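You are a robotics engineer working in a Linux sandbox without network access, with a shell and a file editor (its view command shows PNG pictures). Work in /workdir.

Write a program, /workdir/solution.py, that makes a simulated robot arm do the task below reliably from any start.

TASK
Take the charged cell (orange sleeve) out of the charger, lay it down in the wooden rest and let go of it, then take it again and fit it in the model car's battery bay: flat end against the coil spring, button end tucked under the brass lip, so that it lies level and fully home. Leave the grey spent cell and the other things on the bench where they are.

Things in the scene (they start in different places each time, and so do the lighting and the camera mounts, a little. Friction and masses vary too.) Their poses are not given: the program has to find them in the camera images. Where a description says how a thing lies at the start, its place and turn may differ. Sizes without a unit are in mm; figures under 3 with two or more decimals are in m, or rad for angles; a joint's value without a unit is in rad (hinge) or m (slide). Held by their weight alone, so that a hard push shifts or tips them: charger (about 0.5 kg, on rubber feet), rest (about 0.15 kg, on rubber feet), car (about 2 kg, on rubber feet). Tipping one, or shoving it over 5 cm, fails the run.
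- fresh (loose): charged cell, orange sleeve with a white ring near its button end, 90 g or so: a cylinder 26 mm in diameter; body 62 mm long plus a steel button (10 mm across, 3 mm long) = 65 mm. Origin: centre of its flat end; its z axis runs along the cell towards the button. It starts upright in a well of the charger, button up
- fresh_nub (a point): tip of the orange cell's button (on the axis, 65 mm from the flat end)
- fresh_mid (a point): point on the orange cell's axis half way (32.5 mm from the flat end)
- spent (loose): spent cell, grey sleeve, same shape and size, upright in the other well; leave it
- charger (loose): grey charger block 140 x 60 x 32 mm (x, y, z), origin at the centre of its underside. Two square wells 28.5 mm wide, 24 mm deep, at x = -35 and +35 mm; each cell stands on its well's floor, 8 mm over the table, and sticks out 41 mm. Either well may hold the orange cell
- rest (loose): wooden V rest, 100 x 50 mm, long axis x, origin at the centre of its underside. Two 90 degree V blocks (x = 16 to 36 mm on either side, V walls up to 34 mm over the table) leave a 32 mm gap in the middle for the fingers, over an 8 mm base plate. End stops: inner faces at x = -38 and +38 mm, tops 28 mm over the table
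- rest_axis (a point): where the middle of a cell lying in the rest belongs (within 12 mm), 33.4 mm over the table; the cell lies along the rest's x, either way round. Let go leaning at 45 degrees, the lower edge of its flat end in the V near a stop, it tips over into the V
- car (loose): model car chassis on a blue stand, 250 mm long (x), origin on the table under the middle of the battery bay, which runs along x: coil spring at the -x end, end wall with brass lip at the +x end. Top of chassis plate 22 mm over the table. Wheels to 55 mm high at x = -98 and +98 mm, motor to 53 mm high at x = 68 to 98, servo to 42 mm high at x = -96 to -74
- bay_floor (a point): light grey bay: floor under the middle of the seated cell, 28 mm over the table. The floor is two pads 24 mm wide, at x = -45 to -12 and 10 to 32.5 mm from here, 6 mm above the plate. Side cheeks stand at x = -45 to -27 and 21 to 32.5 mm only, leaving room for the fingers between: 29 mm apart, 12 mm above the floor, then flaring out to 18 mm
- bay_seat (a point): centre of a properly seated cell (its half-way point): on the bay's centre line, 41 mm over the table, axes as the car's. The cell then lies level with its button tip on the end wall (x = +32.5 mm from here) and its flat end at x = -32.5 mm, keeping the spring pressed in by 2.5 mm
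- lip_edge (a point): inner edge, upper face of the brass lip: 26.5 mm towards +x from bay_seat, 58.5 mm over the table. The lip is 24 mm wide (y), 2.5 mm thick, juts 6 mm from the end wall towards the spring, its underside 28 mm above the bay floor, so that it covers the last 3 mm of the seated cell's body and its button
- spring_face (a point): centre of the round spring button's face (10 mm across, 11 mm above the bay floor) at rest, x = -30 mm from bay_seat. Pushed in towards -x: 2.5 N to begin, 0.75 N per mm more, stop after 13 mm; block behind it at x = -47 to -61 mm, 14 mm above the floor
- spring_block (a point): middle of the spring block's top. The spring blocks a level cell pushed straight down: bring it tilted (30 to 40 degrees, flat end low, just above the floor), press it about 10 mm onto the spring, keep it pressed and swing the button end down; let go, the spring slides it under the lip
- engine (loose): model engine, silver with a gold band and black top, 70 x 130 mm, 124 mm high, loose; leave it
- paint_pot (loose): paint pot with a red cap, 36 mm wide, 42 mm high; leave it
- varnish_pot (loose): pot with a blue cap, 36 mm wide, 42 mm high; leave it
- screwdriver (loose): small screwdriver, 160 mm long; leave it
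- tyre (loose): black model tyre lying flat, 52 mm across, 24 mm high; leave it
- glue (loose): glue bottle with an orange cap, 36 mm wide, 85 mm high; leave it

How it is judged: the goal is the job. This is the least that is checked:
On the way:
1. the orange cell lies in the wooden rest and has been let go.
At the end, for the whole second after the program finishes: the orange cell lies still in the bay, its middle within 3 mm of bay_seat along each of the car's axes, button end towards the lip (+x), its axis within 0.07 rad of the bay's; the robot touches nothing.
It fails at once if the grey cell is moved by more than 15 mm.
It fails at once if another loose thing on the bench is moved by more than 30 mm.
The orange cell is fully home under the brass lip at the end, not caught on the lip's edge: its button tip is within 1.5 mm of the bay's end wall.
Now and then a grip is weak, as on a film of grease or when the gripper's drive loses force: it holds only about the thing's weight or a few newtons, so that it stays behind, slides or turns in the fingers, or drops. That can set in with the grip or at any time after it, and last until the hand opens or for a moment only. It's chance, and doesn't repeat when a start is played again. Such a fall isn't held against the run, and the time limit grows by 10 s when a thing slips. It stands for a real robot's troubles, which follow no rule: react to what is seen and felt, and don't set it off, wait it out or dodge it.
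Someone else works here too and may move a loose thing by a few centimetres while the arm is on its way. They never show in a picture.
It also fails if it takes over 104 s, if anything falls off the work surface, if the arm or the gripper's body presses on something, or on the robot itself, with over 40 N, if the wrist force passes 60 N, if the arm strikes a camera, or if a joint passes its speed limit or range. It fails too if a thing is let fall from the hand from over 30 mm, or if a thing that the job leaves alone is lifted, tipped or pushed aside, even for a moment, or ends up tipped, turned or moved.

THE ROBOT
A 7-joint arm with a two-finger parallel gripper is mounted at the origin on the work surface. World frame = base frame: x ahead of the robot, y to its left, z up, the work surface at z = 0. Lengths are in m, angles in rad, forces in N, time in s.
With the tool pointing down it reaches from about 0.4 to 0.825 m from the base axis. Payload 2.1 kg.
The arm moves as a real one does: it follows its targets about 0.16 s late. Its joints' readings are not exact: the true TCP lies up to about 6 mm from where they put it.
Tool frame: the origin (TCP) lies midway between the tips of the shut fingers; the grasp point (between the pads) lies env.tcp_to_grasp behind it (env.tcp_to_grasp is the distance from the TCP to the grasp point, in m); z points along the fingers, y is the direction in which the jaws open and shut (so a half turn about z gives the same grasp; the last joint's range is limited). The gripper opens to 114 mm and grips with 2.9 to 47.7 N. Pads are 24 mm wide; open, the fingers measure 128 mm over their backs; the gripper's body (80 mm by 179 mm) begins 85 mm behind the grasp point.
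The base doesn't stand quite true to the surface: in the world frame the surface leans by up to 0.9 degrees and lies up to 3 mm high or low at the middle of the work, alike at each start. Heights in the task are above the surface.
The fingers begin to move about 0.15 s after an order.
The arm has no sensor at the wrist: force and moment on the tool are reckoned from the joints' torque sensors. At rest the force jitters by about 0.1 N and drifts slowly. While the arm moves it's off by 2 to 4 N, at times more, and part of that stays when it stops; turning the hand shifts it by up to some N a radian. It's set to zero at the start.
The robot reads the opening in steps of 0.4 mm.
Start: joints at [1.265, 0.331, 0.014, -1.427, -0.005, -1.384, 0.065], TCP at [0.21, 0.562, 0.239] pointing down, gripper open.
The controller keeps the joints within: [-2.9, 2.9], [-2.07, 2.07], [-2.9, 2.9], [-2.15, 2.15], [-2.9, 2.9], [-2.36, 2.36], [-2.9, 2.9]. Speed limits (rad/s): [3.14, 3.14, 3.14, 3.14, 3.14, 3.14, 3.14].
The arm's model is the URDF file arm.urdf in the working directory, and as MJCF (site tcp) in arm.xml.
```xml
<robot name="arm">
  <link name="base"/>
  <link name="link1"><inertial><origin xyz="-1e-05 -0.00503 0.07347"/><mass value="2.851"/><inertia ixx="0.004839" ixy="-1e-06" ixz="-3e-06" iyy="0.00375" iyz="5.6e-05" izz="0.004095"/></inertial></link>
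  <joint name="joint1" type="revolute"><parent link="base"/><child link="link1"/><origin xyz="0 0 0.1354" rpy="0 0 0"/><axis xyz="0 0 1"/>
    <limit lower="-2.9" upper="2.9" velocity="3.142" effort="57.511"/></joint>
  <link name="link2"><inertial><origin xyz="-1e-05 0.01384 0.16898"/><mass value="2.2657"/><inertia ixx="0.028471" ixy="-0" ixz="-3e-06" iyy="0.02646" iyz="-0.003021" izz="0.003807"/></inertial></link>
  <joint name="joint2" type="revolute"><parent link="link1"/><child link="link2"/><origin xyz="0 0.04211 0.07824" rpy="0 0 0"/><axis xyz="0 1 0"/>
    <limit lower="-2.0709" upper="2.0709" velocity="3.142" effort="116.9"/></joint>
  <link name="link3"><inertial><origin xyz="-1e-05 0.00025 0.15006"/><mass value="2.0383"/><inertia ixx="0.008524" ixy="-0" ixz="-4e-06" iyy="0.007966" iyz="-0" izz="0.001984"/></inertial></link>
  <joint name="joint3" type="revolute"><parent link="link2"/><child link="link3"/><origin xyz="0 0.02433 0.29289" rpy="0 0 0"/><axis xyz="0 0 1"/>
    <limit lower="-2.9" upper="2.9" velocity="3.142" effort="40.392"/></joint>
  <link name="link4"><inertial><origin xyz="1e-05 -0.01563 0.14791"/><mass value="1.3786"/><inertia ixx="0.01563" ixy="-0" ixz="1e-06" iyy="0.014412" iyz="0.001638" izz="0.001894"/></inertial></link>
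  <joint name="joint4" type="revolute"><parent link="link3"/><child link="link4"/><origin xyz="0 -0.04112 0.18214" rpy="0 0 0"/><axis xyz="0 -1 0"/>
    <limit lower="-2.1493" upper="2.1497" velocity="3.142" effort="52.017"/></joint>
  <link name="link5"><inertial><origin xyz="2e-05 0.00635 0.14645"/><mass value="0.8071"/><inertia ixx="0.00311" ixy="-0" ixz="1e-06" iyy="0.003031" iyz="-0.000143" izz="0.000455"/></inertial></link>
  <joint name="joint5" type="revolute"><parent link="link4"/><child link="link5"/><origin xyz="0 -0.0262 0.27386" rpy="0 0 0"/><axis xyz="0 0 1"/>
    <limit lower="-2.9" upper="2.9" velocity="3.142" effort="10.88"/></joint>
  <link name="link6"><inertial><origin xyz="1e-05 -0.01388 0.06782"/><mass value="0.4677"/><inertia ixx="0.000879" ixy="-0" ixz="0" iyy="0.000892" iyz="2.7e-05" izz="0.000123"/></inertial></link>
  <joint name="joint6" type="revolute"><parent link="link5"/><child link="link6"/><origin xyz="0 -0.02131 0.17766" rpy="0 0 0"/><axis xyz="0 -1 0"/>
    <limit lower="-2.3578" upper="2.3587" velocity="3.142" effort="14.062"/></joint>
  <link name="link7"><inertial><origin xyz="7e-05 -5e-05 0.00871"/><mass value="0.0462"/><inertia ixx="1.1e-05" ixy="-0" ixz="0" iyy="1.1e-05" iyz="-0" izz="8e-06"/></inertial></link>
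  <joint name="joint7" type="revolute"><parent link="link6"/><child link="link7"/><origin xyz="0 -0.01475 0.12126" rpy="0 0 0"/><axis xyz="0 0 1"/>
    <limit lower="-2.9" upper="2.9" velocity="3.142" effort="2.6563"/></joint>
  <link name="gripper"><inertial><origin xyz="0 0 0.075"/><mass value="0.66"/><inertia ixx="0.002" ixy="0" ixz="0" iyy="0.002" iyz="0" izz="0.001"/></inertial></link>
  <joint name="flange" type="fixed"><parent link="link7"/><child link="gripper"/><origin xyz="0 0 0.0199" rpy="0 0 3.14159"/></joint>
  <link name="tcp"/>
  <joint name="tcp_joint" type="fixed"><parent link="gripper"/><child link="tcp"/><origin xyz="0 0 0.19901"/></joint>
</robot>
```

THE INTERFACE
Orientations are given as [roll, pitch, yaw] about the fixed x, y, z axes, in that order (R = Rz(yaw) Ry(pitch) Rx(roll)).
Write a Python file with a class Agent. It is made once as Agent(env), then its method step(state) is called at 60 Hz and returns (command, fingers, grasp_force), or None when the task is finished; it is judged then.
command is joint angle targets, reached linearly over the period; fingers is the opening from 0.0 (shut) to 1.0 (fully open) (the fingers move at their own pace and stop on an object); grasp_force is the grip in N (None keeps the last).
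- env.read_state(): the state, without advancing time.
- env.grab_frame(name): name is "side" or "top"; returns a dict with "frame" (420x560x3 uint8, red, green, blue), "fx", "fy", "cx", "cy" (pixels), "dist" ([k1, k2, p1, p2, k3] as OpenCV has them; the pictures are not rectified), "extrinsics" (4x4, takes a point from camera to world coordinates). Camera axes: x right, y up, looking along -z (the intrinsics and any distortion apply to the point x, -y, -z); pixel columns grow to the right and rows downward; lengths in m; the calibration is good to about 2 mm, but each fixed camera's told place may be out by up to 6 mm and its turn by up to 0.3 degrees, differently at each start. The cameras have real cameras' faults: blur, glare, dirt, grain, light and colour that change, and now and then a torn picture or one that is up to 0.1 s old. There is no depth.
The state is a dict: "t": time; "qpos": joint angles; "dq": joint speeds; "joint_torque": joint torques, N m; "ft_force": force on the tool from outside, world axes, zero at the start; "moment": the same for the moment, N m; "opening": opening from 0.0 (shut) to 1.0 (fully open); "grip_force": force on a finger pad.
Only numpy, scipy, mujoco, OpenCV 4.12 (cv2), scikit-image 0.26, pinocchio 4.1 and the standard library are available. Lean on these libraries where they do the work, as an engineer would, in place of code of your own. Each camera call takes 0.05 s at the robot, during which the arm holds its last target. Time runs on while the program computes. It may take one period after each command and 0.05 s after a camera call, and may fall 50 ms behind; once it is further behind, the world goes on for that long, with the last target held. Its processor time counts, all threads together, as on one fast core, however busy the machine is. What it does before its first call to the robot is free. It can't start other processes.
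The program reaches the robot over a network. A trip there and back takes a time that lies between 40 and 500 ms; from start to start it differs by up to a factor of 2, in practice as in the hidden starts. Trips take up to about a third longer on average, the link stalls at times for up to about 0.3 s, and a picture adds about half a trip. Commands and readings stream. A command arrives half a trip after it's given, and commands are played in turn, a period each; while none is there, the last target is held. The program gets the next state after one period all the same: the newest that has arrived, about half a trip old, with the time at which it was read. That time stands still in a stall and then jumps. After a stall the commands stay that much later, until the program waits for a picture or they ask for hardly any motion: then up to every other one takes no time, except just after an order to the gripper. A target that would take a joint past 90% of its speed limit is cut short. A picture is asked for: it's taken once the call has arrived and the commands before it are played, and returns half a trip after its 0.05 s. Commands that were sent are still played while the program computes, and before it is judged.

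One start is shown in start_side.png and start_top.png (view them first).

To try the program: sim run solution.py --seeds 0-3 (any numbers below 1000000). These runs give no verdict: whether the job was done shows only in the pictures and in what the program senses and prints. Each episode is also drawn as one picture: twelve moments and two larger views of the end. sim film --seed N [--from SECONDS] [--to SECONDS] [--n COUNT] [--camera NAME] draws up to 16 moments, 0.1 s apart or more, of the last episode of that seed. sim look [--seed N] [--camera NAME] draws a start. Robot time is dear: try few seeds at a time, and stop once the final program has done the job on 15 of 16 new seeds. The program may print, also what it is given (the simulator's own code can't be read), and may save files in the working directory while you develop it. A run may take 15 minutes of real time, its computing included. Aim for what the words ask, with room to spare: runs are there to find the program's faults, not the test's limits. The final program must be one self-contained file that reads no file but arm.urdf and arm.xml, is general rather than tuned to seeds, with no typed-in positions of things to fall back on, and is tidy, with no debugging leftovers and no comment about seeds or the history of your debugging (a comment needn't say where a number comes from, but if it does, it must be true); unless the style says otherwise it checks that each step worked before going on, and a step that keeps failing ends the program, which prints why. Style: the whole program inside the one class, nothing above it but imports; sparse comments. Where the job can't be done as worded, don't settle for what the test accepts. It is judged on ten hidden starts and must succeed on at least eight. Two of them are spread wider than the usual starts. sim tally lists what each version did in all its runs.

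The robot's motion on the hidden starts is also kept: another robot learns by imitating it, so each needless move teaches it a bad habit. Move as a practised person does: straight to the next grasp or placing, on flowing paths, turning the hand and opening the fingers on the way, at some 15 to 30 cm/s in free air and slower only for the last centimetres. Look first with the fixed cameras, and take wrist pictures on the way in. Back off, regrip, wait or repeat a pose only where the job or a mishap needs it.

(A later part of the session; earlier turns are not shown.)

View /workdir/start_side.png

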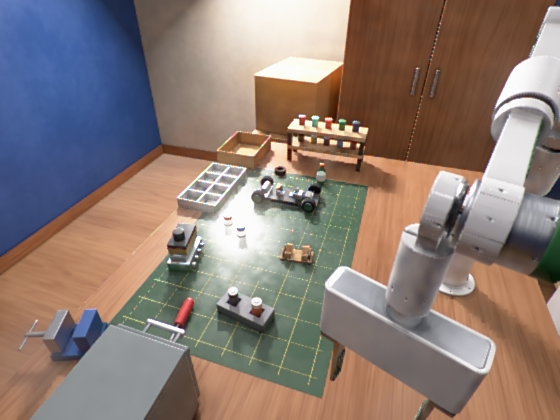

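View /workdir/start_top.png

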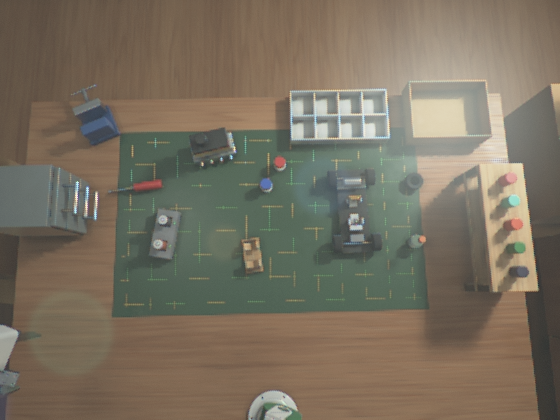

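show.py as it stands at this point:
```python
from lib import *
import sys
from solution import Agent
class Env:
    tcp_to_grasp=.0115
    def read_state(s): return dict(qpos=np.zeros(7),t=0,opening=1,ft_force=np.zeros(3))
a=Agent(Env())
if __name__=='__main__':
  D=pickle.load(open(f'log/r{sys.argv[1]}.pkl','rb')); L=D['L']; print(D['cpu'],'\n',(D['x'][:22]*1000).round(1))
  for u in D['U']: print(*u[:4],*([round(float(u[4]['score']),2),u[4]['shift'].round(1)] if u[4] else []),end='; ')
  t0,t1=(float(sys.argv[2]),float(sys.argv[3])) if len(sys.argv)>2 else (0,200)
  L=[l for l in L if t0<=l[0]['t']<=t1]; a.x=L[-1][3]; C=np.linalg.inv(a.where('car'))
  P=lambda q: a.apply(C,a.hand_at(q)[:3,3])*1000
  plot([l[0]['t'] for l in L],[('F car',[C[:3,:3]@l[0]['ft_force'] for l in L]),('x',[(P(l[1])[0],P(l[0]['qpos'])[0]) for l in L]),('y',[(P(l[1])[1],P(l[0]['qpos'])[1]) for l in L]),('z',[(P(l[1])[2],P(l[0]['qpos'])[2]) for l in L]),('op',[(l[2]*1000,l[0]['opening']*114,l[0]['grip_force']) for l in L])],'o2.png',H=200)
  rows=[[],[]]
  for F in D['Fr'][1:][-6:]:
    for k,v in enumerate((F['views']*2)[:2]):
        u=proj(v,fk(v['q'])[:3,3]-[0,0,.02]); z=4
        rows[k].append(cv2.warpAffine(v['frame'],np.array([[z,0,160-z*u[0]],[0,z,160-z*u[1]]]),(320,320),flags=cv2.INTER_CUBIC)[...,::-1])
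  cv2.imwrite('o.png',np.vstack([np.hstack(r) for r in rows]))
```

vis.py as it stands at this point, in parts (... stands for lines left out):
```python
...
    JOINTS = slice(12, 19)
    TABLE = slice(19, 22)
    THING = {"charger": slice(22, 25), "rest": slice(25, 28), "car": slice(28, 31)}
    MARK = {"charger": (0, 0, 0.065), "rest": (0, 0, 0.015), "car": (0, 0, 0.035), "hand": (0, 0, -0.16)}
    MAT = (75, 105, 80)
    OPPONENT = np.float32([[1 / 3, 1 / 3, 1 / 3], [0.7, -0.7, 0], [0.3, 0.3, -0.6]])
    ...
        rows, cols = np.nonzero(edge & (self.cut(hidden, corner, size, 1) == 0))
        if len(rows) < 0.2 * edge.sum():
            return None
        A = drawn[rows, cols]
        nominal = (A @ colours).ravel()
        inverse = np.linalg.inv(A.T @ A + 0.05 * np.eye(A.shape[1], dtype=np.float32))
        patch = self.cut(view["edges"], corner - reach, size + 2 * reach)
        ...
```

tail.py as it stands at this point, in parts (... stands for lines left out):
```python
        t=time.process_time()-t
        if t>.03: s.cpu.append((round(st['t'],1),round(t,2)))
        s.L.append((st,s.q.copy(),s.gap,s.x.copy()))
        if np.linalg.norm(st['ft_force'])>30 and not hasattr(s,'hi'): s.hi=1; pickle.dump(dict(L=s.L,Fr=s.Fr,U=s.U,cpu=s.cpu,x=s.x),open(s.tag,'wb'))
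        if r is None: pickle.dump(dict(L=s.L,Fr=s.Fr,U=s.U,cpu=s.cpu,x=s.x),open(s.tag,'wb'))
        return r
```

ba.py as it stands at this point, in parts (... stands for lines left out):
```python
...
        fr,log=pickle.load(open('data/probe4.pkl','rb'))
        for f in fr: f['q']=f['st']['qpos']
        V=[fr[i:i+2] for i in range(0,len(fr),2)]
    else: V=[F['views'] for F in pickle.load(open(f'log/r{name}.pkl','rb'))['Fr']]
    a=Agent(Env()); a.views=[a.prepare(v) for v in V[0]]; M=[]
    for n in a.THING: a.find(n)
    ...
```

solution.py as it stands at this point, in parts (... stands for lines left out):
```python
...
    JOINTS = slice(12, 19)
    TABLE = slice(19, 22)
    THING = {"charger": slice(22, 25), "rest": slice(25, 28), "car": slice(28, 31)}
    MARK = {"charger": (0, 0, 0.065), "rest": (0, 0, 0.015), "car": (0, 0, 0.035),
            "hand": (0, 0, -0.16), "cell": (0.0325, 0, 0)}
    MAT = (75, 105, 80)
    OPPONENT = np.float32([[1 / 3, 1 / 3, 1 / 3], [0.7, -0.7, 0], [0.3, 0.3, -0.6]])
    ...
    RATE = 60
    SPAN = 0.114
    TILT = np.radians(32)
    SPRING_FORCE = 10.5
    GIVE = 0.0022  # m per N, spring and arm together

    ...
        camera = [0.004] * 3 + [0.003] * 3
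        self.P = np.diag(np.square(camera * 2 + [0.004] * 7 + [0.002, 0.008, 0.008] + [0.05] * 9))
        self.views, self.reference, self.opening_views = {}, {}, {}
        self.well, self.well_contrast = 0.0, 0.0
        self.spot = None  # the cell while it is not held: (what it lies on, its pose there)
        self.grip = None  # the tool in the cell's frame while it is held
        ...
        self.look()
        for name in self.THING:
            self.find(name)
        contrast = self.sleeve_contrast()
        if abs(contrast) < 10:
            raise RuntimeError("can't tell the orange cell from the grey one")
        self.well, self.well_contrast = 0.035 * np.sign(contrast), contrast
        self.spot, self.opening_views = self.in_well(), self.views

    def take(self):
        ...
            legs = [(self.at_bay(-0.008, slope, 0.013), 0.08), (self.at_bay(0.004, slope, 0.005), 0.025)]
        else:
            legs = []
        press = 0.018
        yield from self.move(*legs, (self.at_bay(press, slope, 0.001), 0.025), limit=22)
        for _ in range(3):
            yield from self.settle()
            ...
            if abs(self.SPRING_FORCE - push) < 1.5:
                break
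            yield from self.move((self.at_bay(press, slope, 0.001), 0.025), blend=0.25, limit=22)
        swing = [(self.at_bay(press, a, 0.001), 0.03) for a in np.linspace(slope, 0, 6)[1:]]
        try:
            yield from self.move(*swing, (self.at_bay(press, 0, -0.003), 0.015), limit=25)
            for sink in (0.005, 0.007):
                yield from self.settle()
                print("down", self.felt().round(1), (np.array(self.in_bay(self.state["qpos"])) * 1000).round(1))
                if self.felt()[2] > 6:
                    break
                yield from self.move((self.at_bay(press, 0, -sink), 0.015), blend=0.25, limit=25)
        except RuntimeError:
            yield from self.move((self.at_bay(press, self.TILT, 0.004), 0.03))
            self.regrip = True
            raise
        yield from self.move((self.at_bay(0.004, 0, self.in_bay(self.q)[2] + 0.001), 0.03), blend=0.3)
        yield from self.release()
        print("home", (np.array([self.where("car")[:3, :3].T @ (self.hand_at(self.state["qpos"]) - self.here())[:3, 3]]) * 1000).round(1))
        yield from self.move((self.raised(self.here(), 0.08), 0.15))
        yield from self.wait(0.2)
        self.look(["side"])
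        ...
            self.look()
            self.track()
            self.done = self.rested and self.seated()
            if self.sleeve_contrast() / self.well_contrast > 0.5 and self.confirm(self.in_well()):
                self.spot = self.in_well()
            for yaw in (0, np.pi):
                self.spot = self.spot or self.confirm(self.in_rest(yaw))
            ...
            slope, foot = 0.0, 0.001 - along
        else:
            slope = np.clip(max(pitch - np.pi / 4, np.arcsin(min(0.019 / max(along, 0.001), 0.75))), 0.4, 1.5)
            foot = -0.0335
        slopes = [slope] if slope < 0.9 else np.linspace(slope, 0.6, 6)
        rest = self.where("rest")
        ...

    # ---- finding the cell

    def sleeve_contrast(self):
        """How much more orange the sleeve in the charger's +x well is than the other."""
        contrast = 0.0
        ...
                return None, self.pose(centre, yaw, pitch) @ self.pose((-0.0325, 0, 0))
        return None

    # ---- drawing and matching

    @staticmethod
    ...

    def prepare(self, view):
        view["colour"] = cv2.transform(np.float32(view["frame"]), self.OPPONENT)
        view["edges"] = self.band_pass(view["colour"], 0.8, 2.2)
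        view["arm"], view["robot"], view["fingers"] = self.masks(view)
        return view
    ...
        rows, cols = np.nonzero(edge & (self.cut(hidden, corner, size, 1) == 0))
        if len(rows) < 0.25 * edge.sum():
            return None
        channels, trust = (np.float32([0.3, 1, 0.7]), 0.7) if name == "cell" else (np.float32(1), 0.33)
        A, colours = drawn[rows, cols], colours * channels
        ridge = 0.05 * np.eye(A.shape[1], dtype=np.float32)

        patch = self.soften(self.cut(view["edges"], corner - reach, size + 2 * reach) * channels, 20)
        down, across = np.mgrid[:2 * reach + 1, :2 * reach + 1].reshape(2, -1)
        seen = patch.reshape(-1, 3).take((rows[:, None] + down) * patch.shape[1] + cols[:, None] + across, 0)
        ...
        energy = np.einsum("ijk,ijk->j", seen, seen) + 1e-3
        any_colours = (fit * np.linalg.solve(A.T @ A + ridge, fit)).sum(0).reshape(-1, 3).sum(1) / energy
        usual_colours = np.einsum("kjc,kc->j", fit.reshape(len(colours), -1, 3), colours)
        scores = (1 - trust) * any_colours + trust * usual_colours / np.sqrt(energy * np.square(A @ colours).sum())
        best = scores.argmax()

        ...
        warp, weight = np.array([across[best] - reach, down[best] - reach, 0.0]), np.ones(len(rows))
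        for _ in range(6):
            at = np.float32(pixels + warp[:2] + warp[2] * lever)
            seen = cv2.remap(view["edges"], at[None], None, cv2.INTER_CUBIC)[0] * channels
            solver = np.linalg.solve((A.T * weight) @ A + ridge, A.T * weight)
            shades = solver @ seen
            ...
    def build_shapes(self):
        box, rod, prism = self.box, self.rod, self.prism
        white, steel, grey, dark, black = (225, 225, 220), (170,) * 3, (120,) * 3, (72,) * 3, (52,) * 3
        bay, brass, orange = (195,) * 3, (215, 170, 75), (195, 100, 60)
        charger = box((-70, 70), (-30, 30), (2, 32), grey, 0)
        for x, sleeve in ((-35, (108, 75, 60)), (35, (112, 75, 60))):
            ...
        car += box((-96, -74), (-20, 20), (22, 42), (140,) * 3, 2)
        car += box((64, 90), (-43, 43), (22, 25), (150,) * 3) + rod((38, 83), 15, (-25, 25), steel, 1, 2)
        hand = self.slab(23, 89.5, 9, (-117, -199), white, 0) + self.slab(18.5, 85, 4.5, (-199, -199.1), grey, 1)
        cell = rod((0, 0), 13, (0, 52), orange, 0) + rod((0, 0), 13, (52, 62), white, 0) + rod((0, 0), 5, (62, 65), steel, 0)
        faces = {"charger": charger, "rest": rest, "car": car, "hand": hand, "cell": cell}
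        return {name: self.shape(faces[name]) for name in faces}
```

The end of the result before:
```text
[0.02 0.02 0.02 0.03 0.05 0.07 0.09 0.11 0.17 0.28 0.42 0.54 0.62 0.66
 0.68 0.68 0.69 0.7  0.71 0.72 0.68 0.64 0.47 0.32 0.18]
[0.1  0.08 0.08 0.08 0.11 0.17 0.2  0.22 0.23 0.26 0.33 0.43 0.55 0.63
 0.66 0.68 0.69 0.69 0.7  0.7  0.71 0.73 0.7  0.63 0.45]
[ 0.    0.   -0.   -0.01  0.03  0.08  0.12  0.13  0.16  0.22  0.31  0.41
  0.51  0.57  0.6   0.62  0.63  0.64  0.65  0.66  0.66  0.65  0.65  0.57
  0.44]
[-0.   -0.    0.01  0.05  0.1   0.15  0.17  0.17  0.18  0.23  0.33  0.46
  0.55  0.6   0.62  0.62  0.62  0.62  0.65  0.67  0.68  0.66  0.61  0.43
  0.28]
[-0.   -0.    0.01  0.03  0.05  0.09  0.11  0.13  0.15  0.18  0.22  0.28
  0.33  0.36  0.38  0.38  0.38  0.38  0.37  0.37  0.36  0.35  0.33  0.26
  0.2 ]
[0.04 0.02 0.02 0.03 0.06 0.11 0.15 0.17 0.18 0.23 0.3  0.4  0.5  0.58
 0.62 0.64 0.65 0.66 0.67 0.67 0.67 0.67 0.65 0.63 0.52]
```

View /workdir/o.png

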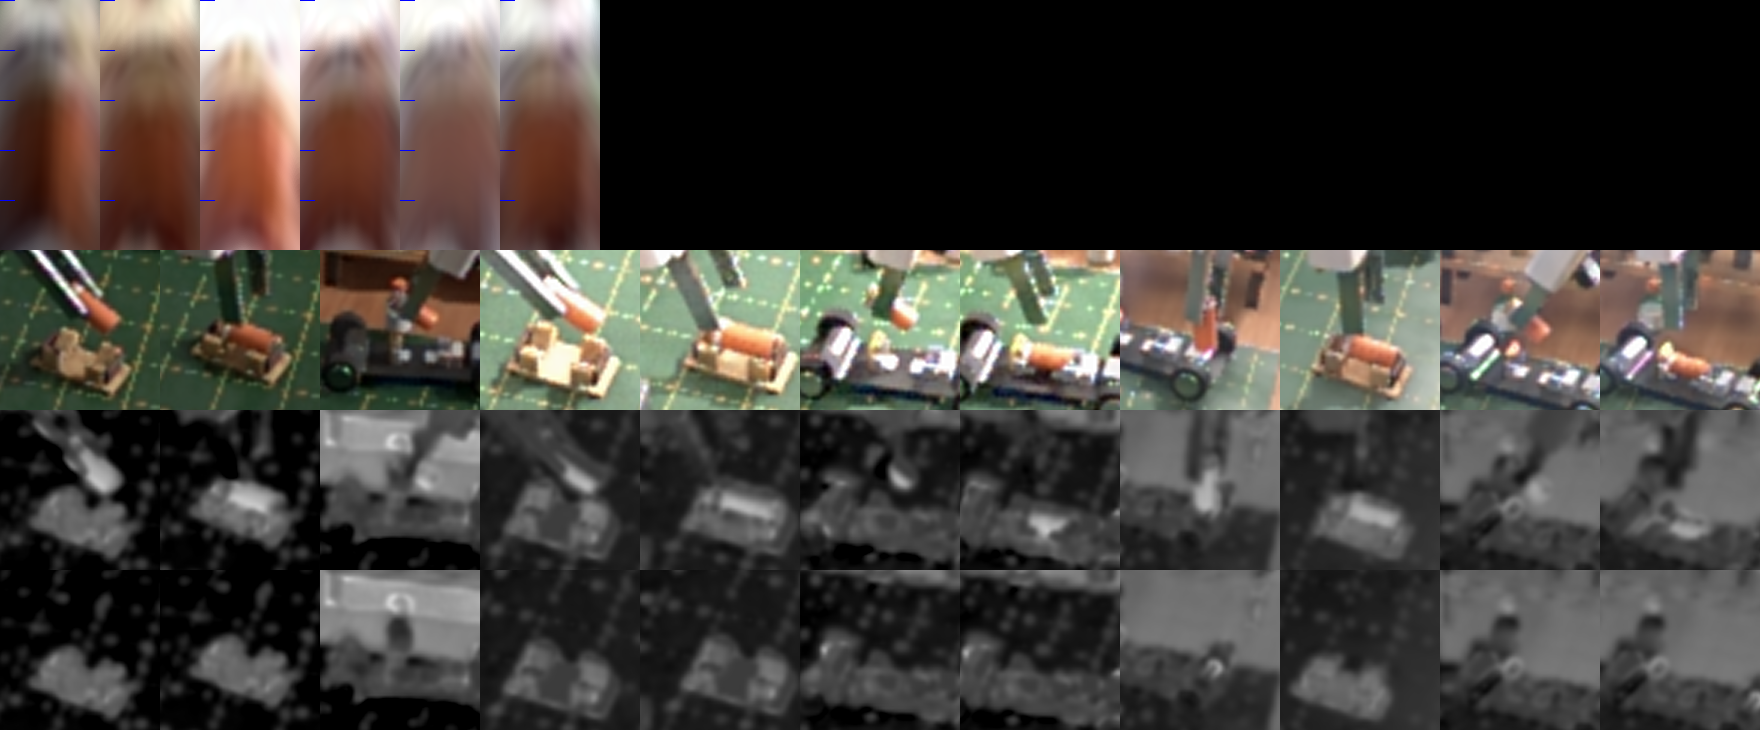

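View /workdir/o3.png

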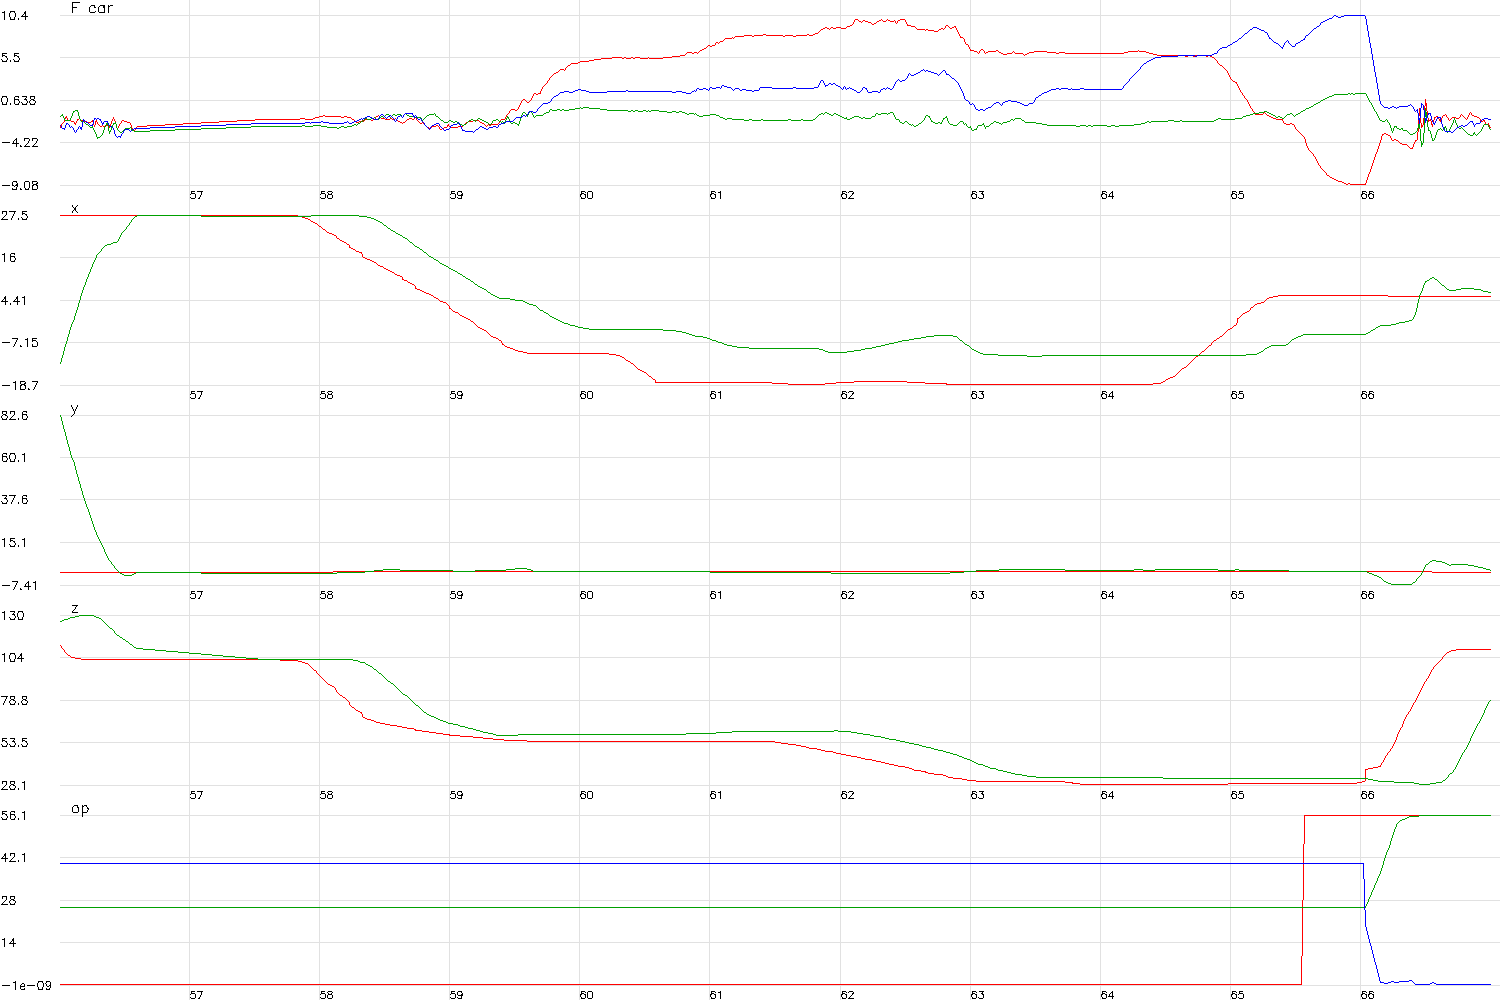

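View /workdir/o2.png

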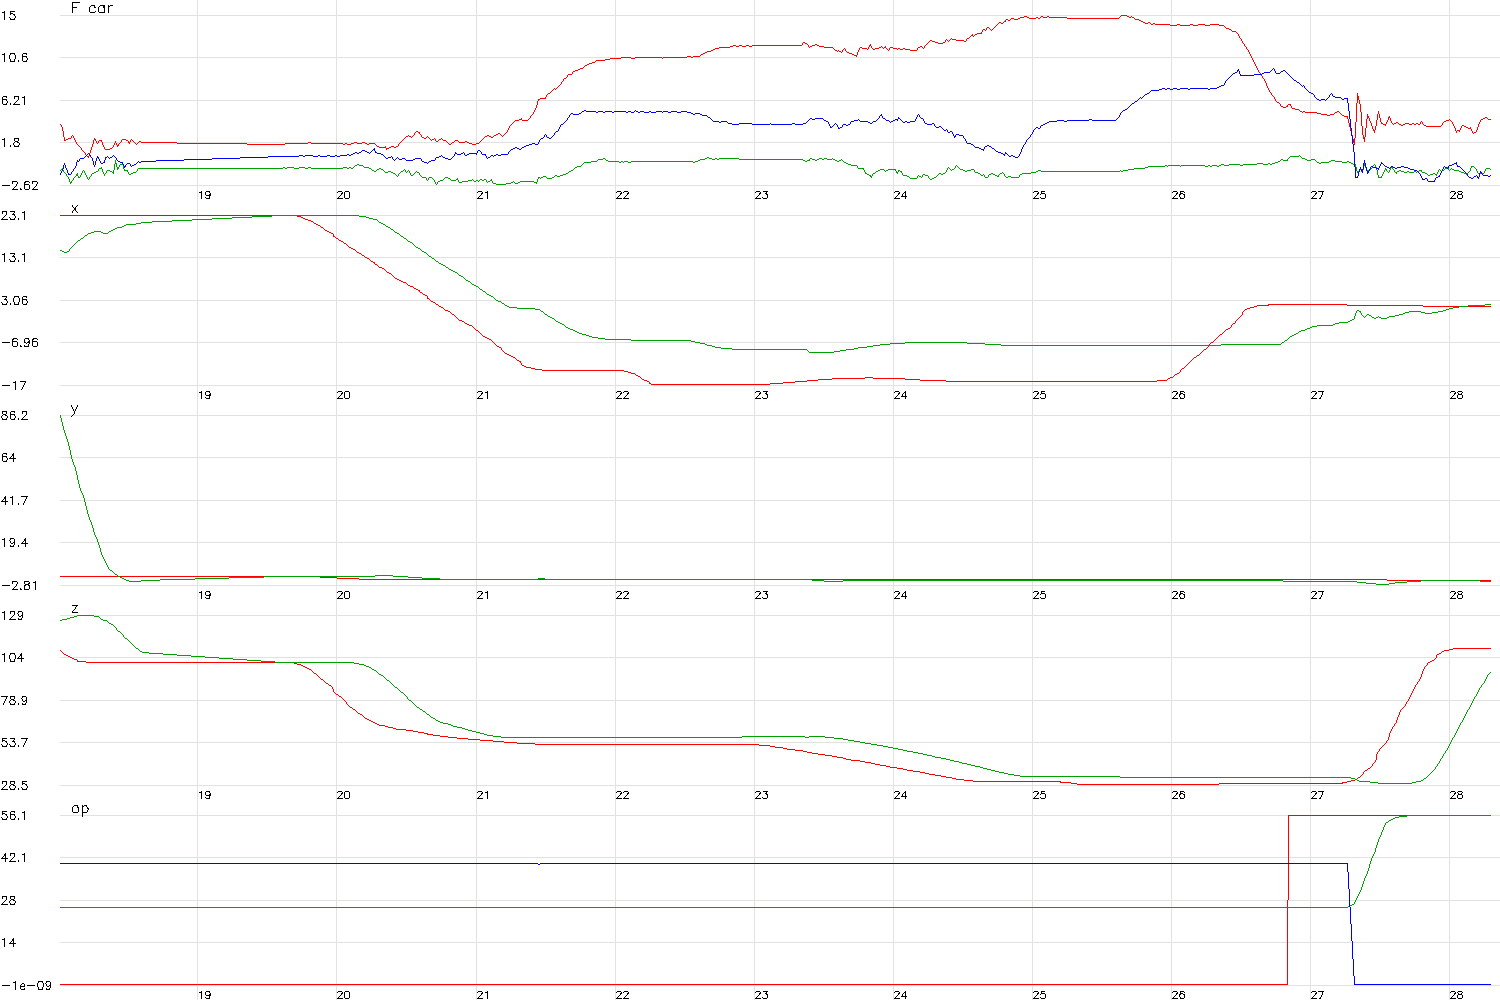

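```bash
cd /workdir; export OMP_NUM_THREADS=1 OPENBLAS_NUM_THREADS=1; python - <<'E'
s=open('solution.py').read()
i=s.index('    def sleeve_contrast'); j=s.index('    # ---- drawing and matching')
s=s[:i]+'''    def sleeves(self):
        """Redness of what stands in the charger's two wells, by camera."""
        redness = {}
        for name, view in self.views.items():
            centres = self.apply(self.where("charger"), [(-0.035, 0, 0), (0.035, 0, 0)])
            toward = (self.camera(view)[:3, 3] - centres[0]) * [1, 1, 0]
            points = centres[:, None] + 0.012 * toward / np.linalg.norm(toward) + np.outer(np.linspace(0.036, 0.05, 5), [0, 0, 1])
            redness[name] = cv2.remap(view["red"], np.float32(self.project(view, points)), None, cv2.INTER_LINEAR).mean(1)
        return redness

    def evidence(self, base=None):
        """For each view, how much each pixel speaks for the orange sleeve and for the white end, from -1 to 1."""
        maps, rest, car = [], self.where("rest"), self.where("car")
        for name, view in self.views.items():
            first, hidden, wood = self.opening_views[name], view["fingers"].copy(), np.zeros_like(view["arm"])
            self.blot(wood, view, rest, (-0.05, 0.05), (-0.025, 0.025), (0, 0.03))
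            behind = np.where(first["robot"] > 0, 0.5 * self.orange, first["red"])
            level = np.maximum(np.maximum(0.5 * behind + 0.35 * self.orange, behind + 0.04), 0.55 * self.orange * wood)
            if base in ("rest", "car") and name == "side":
                T = rest if base == "rest" else car
                near = np.sign((self.camera(view) - T)[:3, 3] @ T[:3, 1]) * np.array([0.015, 0.022])
                for xs in ((-0.036, -0.016), (0.016, 0.036)) if base == "rest" else ((-0.045, -0.027), (0.021, 0.033)):
                    self.blot(hidden, view, T, xs, near, (0.02, 0.033 if base == "rest" else 0.045))
            whiter = (np.float32(view["frame"][..., 2]) - first["frame"][..., 2] - 25) / 40
            both = np.dstack([(view["red"] - level) / (0.25 * self.orange), np.minimum(whiter, (level - view["red"]) / 0.1)])
            maps.append((view, np.float32(np.clip(both, -1, 1) * (hidden == 0)[..., None])))
        return maps

    def support(self, maps, centres, axes):
        """Evidence for cells with these sleeve centres and axes: 1 for each view that shows one in full."""
        along, across = (g.ravel()[:, None] for g in np.meshgrid(np.arange(-0.0215, 0.037, 0.0072), np.linspace(-0.8, 0.8, 5)))
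        sleeve, total = along[:, 0] < 0.025, 0.0
        for view, picture in maps:
            sight = self.camera(view)[:3, 3] - centres
            sideways = np.cross(axes, sight / np.linalg.norm(sight, axis=1, keepdims=True))
            broadside = np.linalg.norm(sideways, axis=1) + 1e-6
            sideways /= broadside[:, None]
            surface = across * sideways[:, None] + np.sqrt(1 - across ** 2) * np.cross(sideways, axes)[:, None]
            at = np.float32(self.project(view, centres[:, None] + along * axes[:, None] + 0.013 * surface))
            seen = cv2.remap(picture, at, None, cv2.INTER_LINEAR)
            total = total + broadside * (seen[:, sleeve, 0].mean(1) + 0.15 * seen[:, ~sleeve, 1].mean(1))
        return total

    def best_fit(self, maps, cell, slides, turns=((0, 0),), pivot=0.025):
        """The best of the poses got by turning the cell (yaw, pitch) about a point on its axis and sliding it."""
        turned = np.array([cell @ self.pose((pivot, 0, 0), *turn) @ self.pose((-pivot, 0, 0)) for turn in turns])
        poses = np.repeat(turned, len(slides), axis=0)
        poses[:, :3, 3] += np.tile(np.asarray(slides) @ cell[:3, :3].T, (len(turns), 1))
        scores = self.support(maps, poses[:, :3, 3] + 0.025 * poses[:, :3, 0], poses[:, :3, 0])
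        return scores.max(), poses[scores.argmax()]

    @staticmethod
    def grid(step, *counts):
        return step * np.array(list(itertools.product(*(range(-n, n + 1) for n in counts))))

    def polish(self, maps, cell):
        for size in (1, 0.6, 0.3):
            score, cell = self.best_fit(maps, cell, self.grid(0.003 * size, 1, 1, 1), self.grid(0.12 * size, 1, 1))
        return score, cell

    def as_spot(self, cell):
        """Snap a fitted pose to the bay or the table where it fits one, with the jaws' axis level."""
        axis, middle = cell[:3, 0], self.apply(cell, (0.0325, 0, 0))
        yaw, pitch = np.arctan2(axis[1], axis[0]), -np.arcsin(np.clip(axis[2], -1, 1))
        to_flat_end, car = self.pose((-0.0325, 0, 0)), self.where("car")
        x, y, z = self.apply(np.linalg.inv(car), middle)
        if abs(x) < 0.025 and abs(y) < 0.007 and axis @ car[:3, 0] > 0.75:
            return "car", self.pose((x, 0, max(z, 0.041 + 0.03 * abs(pitch))), 0, pitch) @ to_flat_end
        floor = self.on_table((*middle[:2], 0))[2, 3]
        if abs(pitch) > 1.25:
            yaw, pitch = np.arctan2(middle[1], middle[0]), np.sign(pitch) * np.pi / 2
        elif middle[2] < floor + 0.02:
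            middle[2], pitch = floor + 0.013, 0.0
        return None, self.pose(middle, yaw, pitch) @ to_flat_end

    def confirm(self, spot):
        """The spot as the pictures show it, or None if the cell isn't there."""
        base, cell = spot[0], self.cell_at(spot)
        maps = self.evidence(base)
        if base == "rest":
            score, seen = self.best_fit(maps, cell, self.grid(0.001, 6, 0, 0))
            other, _ = self.polish(maps, seen)
            print("in rest", round(score, 2), round(other, 2), ((np.linalg.inv(cell) @ seen)[:3, 3] * 1000).round(1))
            return (base, np.linalg.inv(self.where(base)) @ seen) if score > max(0.15, 0.5 * other) else None
        level = self.grid(0.003, 6, 6, 0) @ cell[:3, :3]
        score, seen = self.best_fit(maps, cell, level if base is None else self.grid(0.001, 4, 0, 0))
        print("loose", round(score, 2), ((seen - cell)[:3, 3] * 1000).round(1))
        if score < 0.15:
            return None
        return spot if base or np.linalg.norm(seen - cell) < 0.005 else self.as_spot(self.polish(maps, seen)[1])

    def seated(self):
        """Does the cell lie level in the bay? The car may have slid a little under the push."""
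        maps, cell = self.evidence("car"), self.where("car") @ self.pose((-0.0325, 0, 0.041))
        slides = self.grid(0.002, 7, 0, 0) - (0.008, 0, 0)
        score, seen = self.best_fit(maps, cell, slides)
        propped = max(self.best_fit(maps, self.raised(cell, rise), slides, [(0, pitch)], pivot)[0]
                      for rise, pitch, pivot in ((0.002, -0.33, 0), (0, 0.25, 0.062), (0.015, 0, 0)))
        print("seated", round(score, 2), round(propped, 2), ((np.linalg.inv(cell) @ seen)[:3, 3] * 1000).round(1))
        return score > max(0.1, propped)

    def check_grip(self):
        """See whether the cell has slid or turned in the fingers, and if so adopt the grip that is seen."""
        maps, hand = self.evidence(), self.hand_at(self.views["side"]["q"])
        cell, along = hand @ np.linalg.inv(self.grip), self.grip_terms(self.grip)[0]
        unchanged, _ = self.best_fit(maps, cell, self.grid(0.002, 1, 0, 1))
        _, seen = self.best_fit(maps, cell, self.grid(0.004, 4, 0, 2), self.grid(0.15, 0, 9), along)
        score, seen = self.best_fit(maps, seen, self.grid(0.0015, 2, 0, 2), self.grid(0.04, 0, 2), along)
        print("held", round(unchanged, 2), round(score, 2), np.round(self.grip_terms(self.grip), 3), np.round(self.grip_terms(np.linalg.inv(seen) @ hand), 3))
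        if score > max(unchanged + 0.17, 0.25):
            self.grip = np.linalg.inv(seen) @ hand

    def scan(self):
        """Look everywhere for something orange that wasn't there at first, and fit the cell to it."""
        maps, votes = self.evidence(), 0
        points = np.mgrid[0.25:0.86:0.005, -0.55:0.55:0.005, 0.013:0.075:0.014].reshape(3, -1, 5).transpose(1, 2, 0)
        for view, picture in maps:
            orange = cv2.GaussianBlur(np.maximum(picture[..., 0], 0), (0, 0), 2.5)
            votes = votes + np.sqrt(cv2.remap(orange, np.float32(self.project(view, points)), None, cv2.INTER_LINEAR))
        fits = []
        for _ in range(3):
            centre = points.reshape(-1, 3)[votes.argmax()]
            votes[np.linalg.norm(points - centre, axis=2) < 0.04] = 0
            turns = list(itertools.product(np.arange(18) * np.pi / 9, (-0.8, -0.4, 0, 0.4, 0.8))) + [(0, -1.57), (0, 1.57)]
            _, cell = self.best_fit(maps, self.pose(centre - (0.025, 0, 0)), self.grid(0.006, 1, 1, 1), turns)
            fits.append(self.polish(maps, cell))
        score, cell = max(fits, key=lambda fit: fit[0])
        each = [self.best_fit([one], cell, [(0, 0, 0)])[0] for one in maps]
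        print("scan", np.round([f[0] for f in fits], 2), np.round(each, 2), cell[:3, 3].round(3), cell[:3, 0].round(2))
        return self.as_spot(cell) if score > 0.6 and min(each) > 0.12 else None

'''+s[j:]
def rep(a,b):
    global s
    assert a in s,a
    s=s.replace(a,b)
rep('''        contrast = self.sleeve_contrast()
        if abs(contrast) < 10:
            raise RuntimeError("can't tell the orange cell from the grey one")
        self.well, self.well_contrast = 0.035 * np.sign(contrast), contrast
''','''        sleeves = self.sleeves()
        self.contrast = np.diff(sleeves["side"] + sleeves["top"])[0]
        if abs(self.contrast) < 0.08:
            raise RuntimeError("can't tell the orange cell from the grey one")
        self.well, self.orange = 0.035 * np.sign(self.contrast), np.clip(sleeves["side"].max(), 0.4, 0.7)
''')
rep("self.well, self.well_contrast = 0.0, 0.0","self.well = self.contrast = self.orange = 0.0")
rep('''            if self.sleeve_contrast() / self.well_contrast > 0.5 and self.confirm(self.in_well()):
''','''            if np.diff(self.sleeves()["side"])[0] * np.sign(self.well) > 0.5 * self.orange:
''')
rep('''        view["edges"] =''','''        smooth = cv2.GaussianBlur(np.float32(view["frame"]), (0, 0), 0.7) + 10
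        view["red"] = cv2.log(smooth[..., 0] / smooth[..., 1])
        view["edges"] =''')
rep('''        channels, trust = (np.float32([0.3, 1, 0.7]), 0.7) if name == "cell" else (np.float32(1), 0.33)
        A, colours = drawn[rows, cols], colours * channels
''','''        A = drawn[rows, cols]
''')
rep(" * channels, 20)",", 20)"); rep("[0] * channels","[0]")
rep("(1 - trust) * any_colours + trust * usual_colours / np.sqrt(energy * np.square(A @ colours).sum())","(2 * any_colours + usual_colours / np.sqrt(energy * np.square(A @ colours).sum())) / 3")
rep(''', "car": (0, 0, 0.035),
            "hand": (0, 0, -0.16), "cell": (0.0325, 0, 0)}''',''', "car": (0, 0, 0.035), "hand": (0, 0, -0.16)}''')
rep('''        cell = rod((0, 0), 13, (0, 52), orange, 0) + rod((0, 0), 13, (52, 62), white, 0) + rod((0, 0), 5, (62, 65), steel, 0)
''','');rep(', "cell": cell}','}'); rep("bay, brass, orange = (195,) * 3, (215, 170, 75), (195, 100, 60)","bay, brass = (195,) * 3, (215, 170, 75)")
rep("SPRING_FORCE = 10.5","SPRING_FORCE = 9.5")
rep("foot = -0.0335","foot = -0.032")
rep("        press = 0.018\n","        press = 0.0175\n")
rep("< 1.5:\n                break","< 2.0:\n                break")
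rep("np.linspace(slope, 0, 6)[1:]]","np.linspace(slope, -0.03, 6)[1:]]")
rep("(self.at_bay(press, 0, -0.003), 0.015)","(self.at_bay(press, -0.03, -0.004), 0.015)")
rep("for sink in (0.005, 0.007):","for sink in (0.006, 0.008):")
rep("self.at_bay(press, 0, -sink)","self.at_bay(press, -0.03, -sink)")
rep("self.felt()[2] > 6:","self.felt()[2] > 4:")
rep('''        yield from self.move((self.at_bay(0.004, 0, self.in_bay(self.q)[2] + 0.001), 0.03), blend=0.3)
''','''        depth, _, height = self.in_bay(self.state["qpos"])
        yield from self.move((self.at_bay(depth - 0.006, -0.005, height - 0.002), 0.03), blend=0.3)
''')
rep('''        print("home", (np.array([self.where("car")[:3, :3].T @ (self.hand_at(self.state["qpos"]) - self.here())[:3, 3]]) * 1000).round(1))
''','')
open('solution.py','w').write(s)
s=open('tail.py').read()
s=s.replace("if np.linalg.norm(st['ft_force'])>30 and not hasattr(s,'hi'): s.hi=1;","k=(np.linalg.norm(st['ft_force'])>35)+2*(st['t']>100)\n        if k>getattr(s,'hi',0): s.hi=k;")
open('tail.py','w').write(s)
E
cat > rep.py <<'E'
from show import *
import time
def replay(name):
    D=pickle.load(open(f'log/r{name}.pkl','rb')); a=Agent(Env()); Fr=D['Fr']
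    def setv(i): a.views={v['name']:a.prepare(dict(v)) for v in Fr[i]['views']}
    a.look=lambda:setv(0); a.survey(); return a,Fr,setv
if __name__=='__main__':
  np.set_printoptions(suppress=True,linewidth=200)
  for name in sys.argv[1:]:
    a,Fr,setv=replay(name); print('==',name,a.orange,a.contrast)
    for i in range(2,len(Fr)):
        a.x=Fr[min(i+1,len(Fr)-1)]['x']; a.grip=Fr[i]['grip']; setv(i); print(i,end=' '); t=time.process_time()
        if a.grip is not None: a.check_grip()
        else:
            a.confirm(a.in_rest(0)); print(end='    '); a.confirm(a.in_rest(np.pi)); print(end='    '); a.seated()
            if len(a.views)==2: print(end='    '); print('     ->',(a.scan() or [0])[0],time.process_time()-t)
E
python rep.py 5 9
```

```text
== 5 0.6054917 -0.9061921
2 held 0.2 0.25 [ 0.044  1.215 -0.001] [0.039 1.435 0.002]
3 in rest 0.07 0.25 [-5.  0.  0.]
    in rest -0.1 0.02 [4. 0. 0.]
    seated -0.89 -0.98 [-16.   0.   0.]
4 held -0.03 0.12 [0.039 0.349 0.   ] [ 0.028  0.989 -0.005]
5 in rest -0.9 -0.64 [-6.  0.  0.]
    in rest -0.93 -0.63 [-6.  0. -0.]
    seated 0.29 -0.1 [0. 0. 0.]
== 9 0.49885195 -0.76973236
2 held 0.62 0.66 [ 0.044  1.305 -0.001] [ 0.046  1.385 -0.   ]
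3 held 0.72 0.74 [ 0.044  1.305 -0.001] [ 0.048  1.345 -0.001]
4 in rest 0.38 0.58 [-4.  0.  0.]
    in rest 0.22 0.42 [ 4. -0.  0.]
    seated 0.0 0.0 [-22.   0.   0.]
5 held 0.38 0.43 [0.041 0.14  0.   ] [0.048 0.1   0.006]
6 held 0.23 0.49 [ 0.021  1.257 -0.017] [ 0.041  0.277 -0.004]
7 in rest 0.42 0.57 [-4.  0.  0.]
    in rest 0.23 0.41 [ 5. -0.  0.]
    seated 0.0 0.0 [-22.  -0.   0.]
8 held 0.25 0.34 [0.041 0.14  0.   ] [ 0.038 -0.01   0.005]
9 held 0.27 0.46 [ 0.019  1.117 -0.015] [ 0.034  0.627 -0.01 ]
10 held 0.56 0.58 [ 0.035  0.419 -0.006] [ 0.037  0.499 -0.006]
11 in rest 0.42 0.59 [-5. -0.  0.]
    in rest 0.22 0.41 [5. 0. 0.]
    seated 0.0 0.0 [-22.   0.   0.]
12 held 0.26 0.29 [0.041 0.14  0.   ] [0.037 0.18  0.003]
13 in rest -0.76 -0.54 [-6. -0.  0.]
    in rest -0.72 -0.36 [-6.  0.  0.]
    seated 0.58 0.49 [-10.   0.  -0.]
14 in rest -1.72 -1.49 [-0.  0.  0.]
    in rest -1.62 -1.23 [-6.  0.  0.]
    seated 0.56 0.47 [-10.   0.  -0.]
    scan [0.42 0.66 0.71] [0.   0.71] [ 0.448 -0.421  0.003] [0.89 0.29 0.36]
     -> 0 0.22978429400000033
15 in rest -1.78 -1.53 [0. 0. 0.]
    in rest -1.6 -1.16 [-6. -0. -0.]
    seated 0.59 0.44 [-8.  0. -0.]
    scan [ 0.64  0.56 -0.04] [0.08 0.56] [ 0.441 -0.361  0.032] [0.75 0.2  0.63]
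     -> 0 0.21791195499999994
16 in rest -1.73 -1.53 [-1. -0.  0.]
    in rest -1.57 -1.22 [-6. -0. -0.]
    seated 0.75 0.59 [-2. -0. -0.]
    scan [0.75 0.4  0.63] [0.11 0.64] [ 0.431 -0.344  0.044] [ 0.91 -0.42 -0.01]
     -> 0 0.14985237000000007
```

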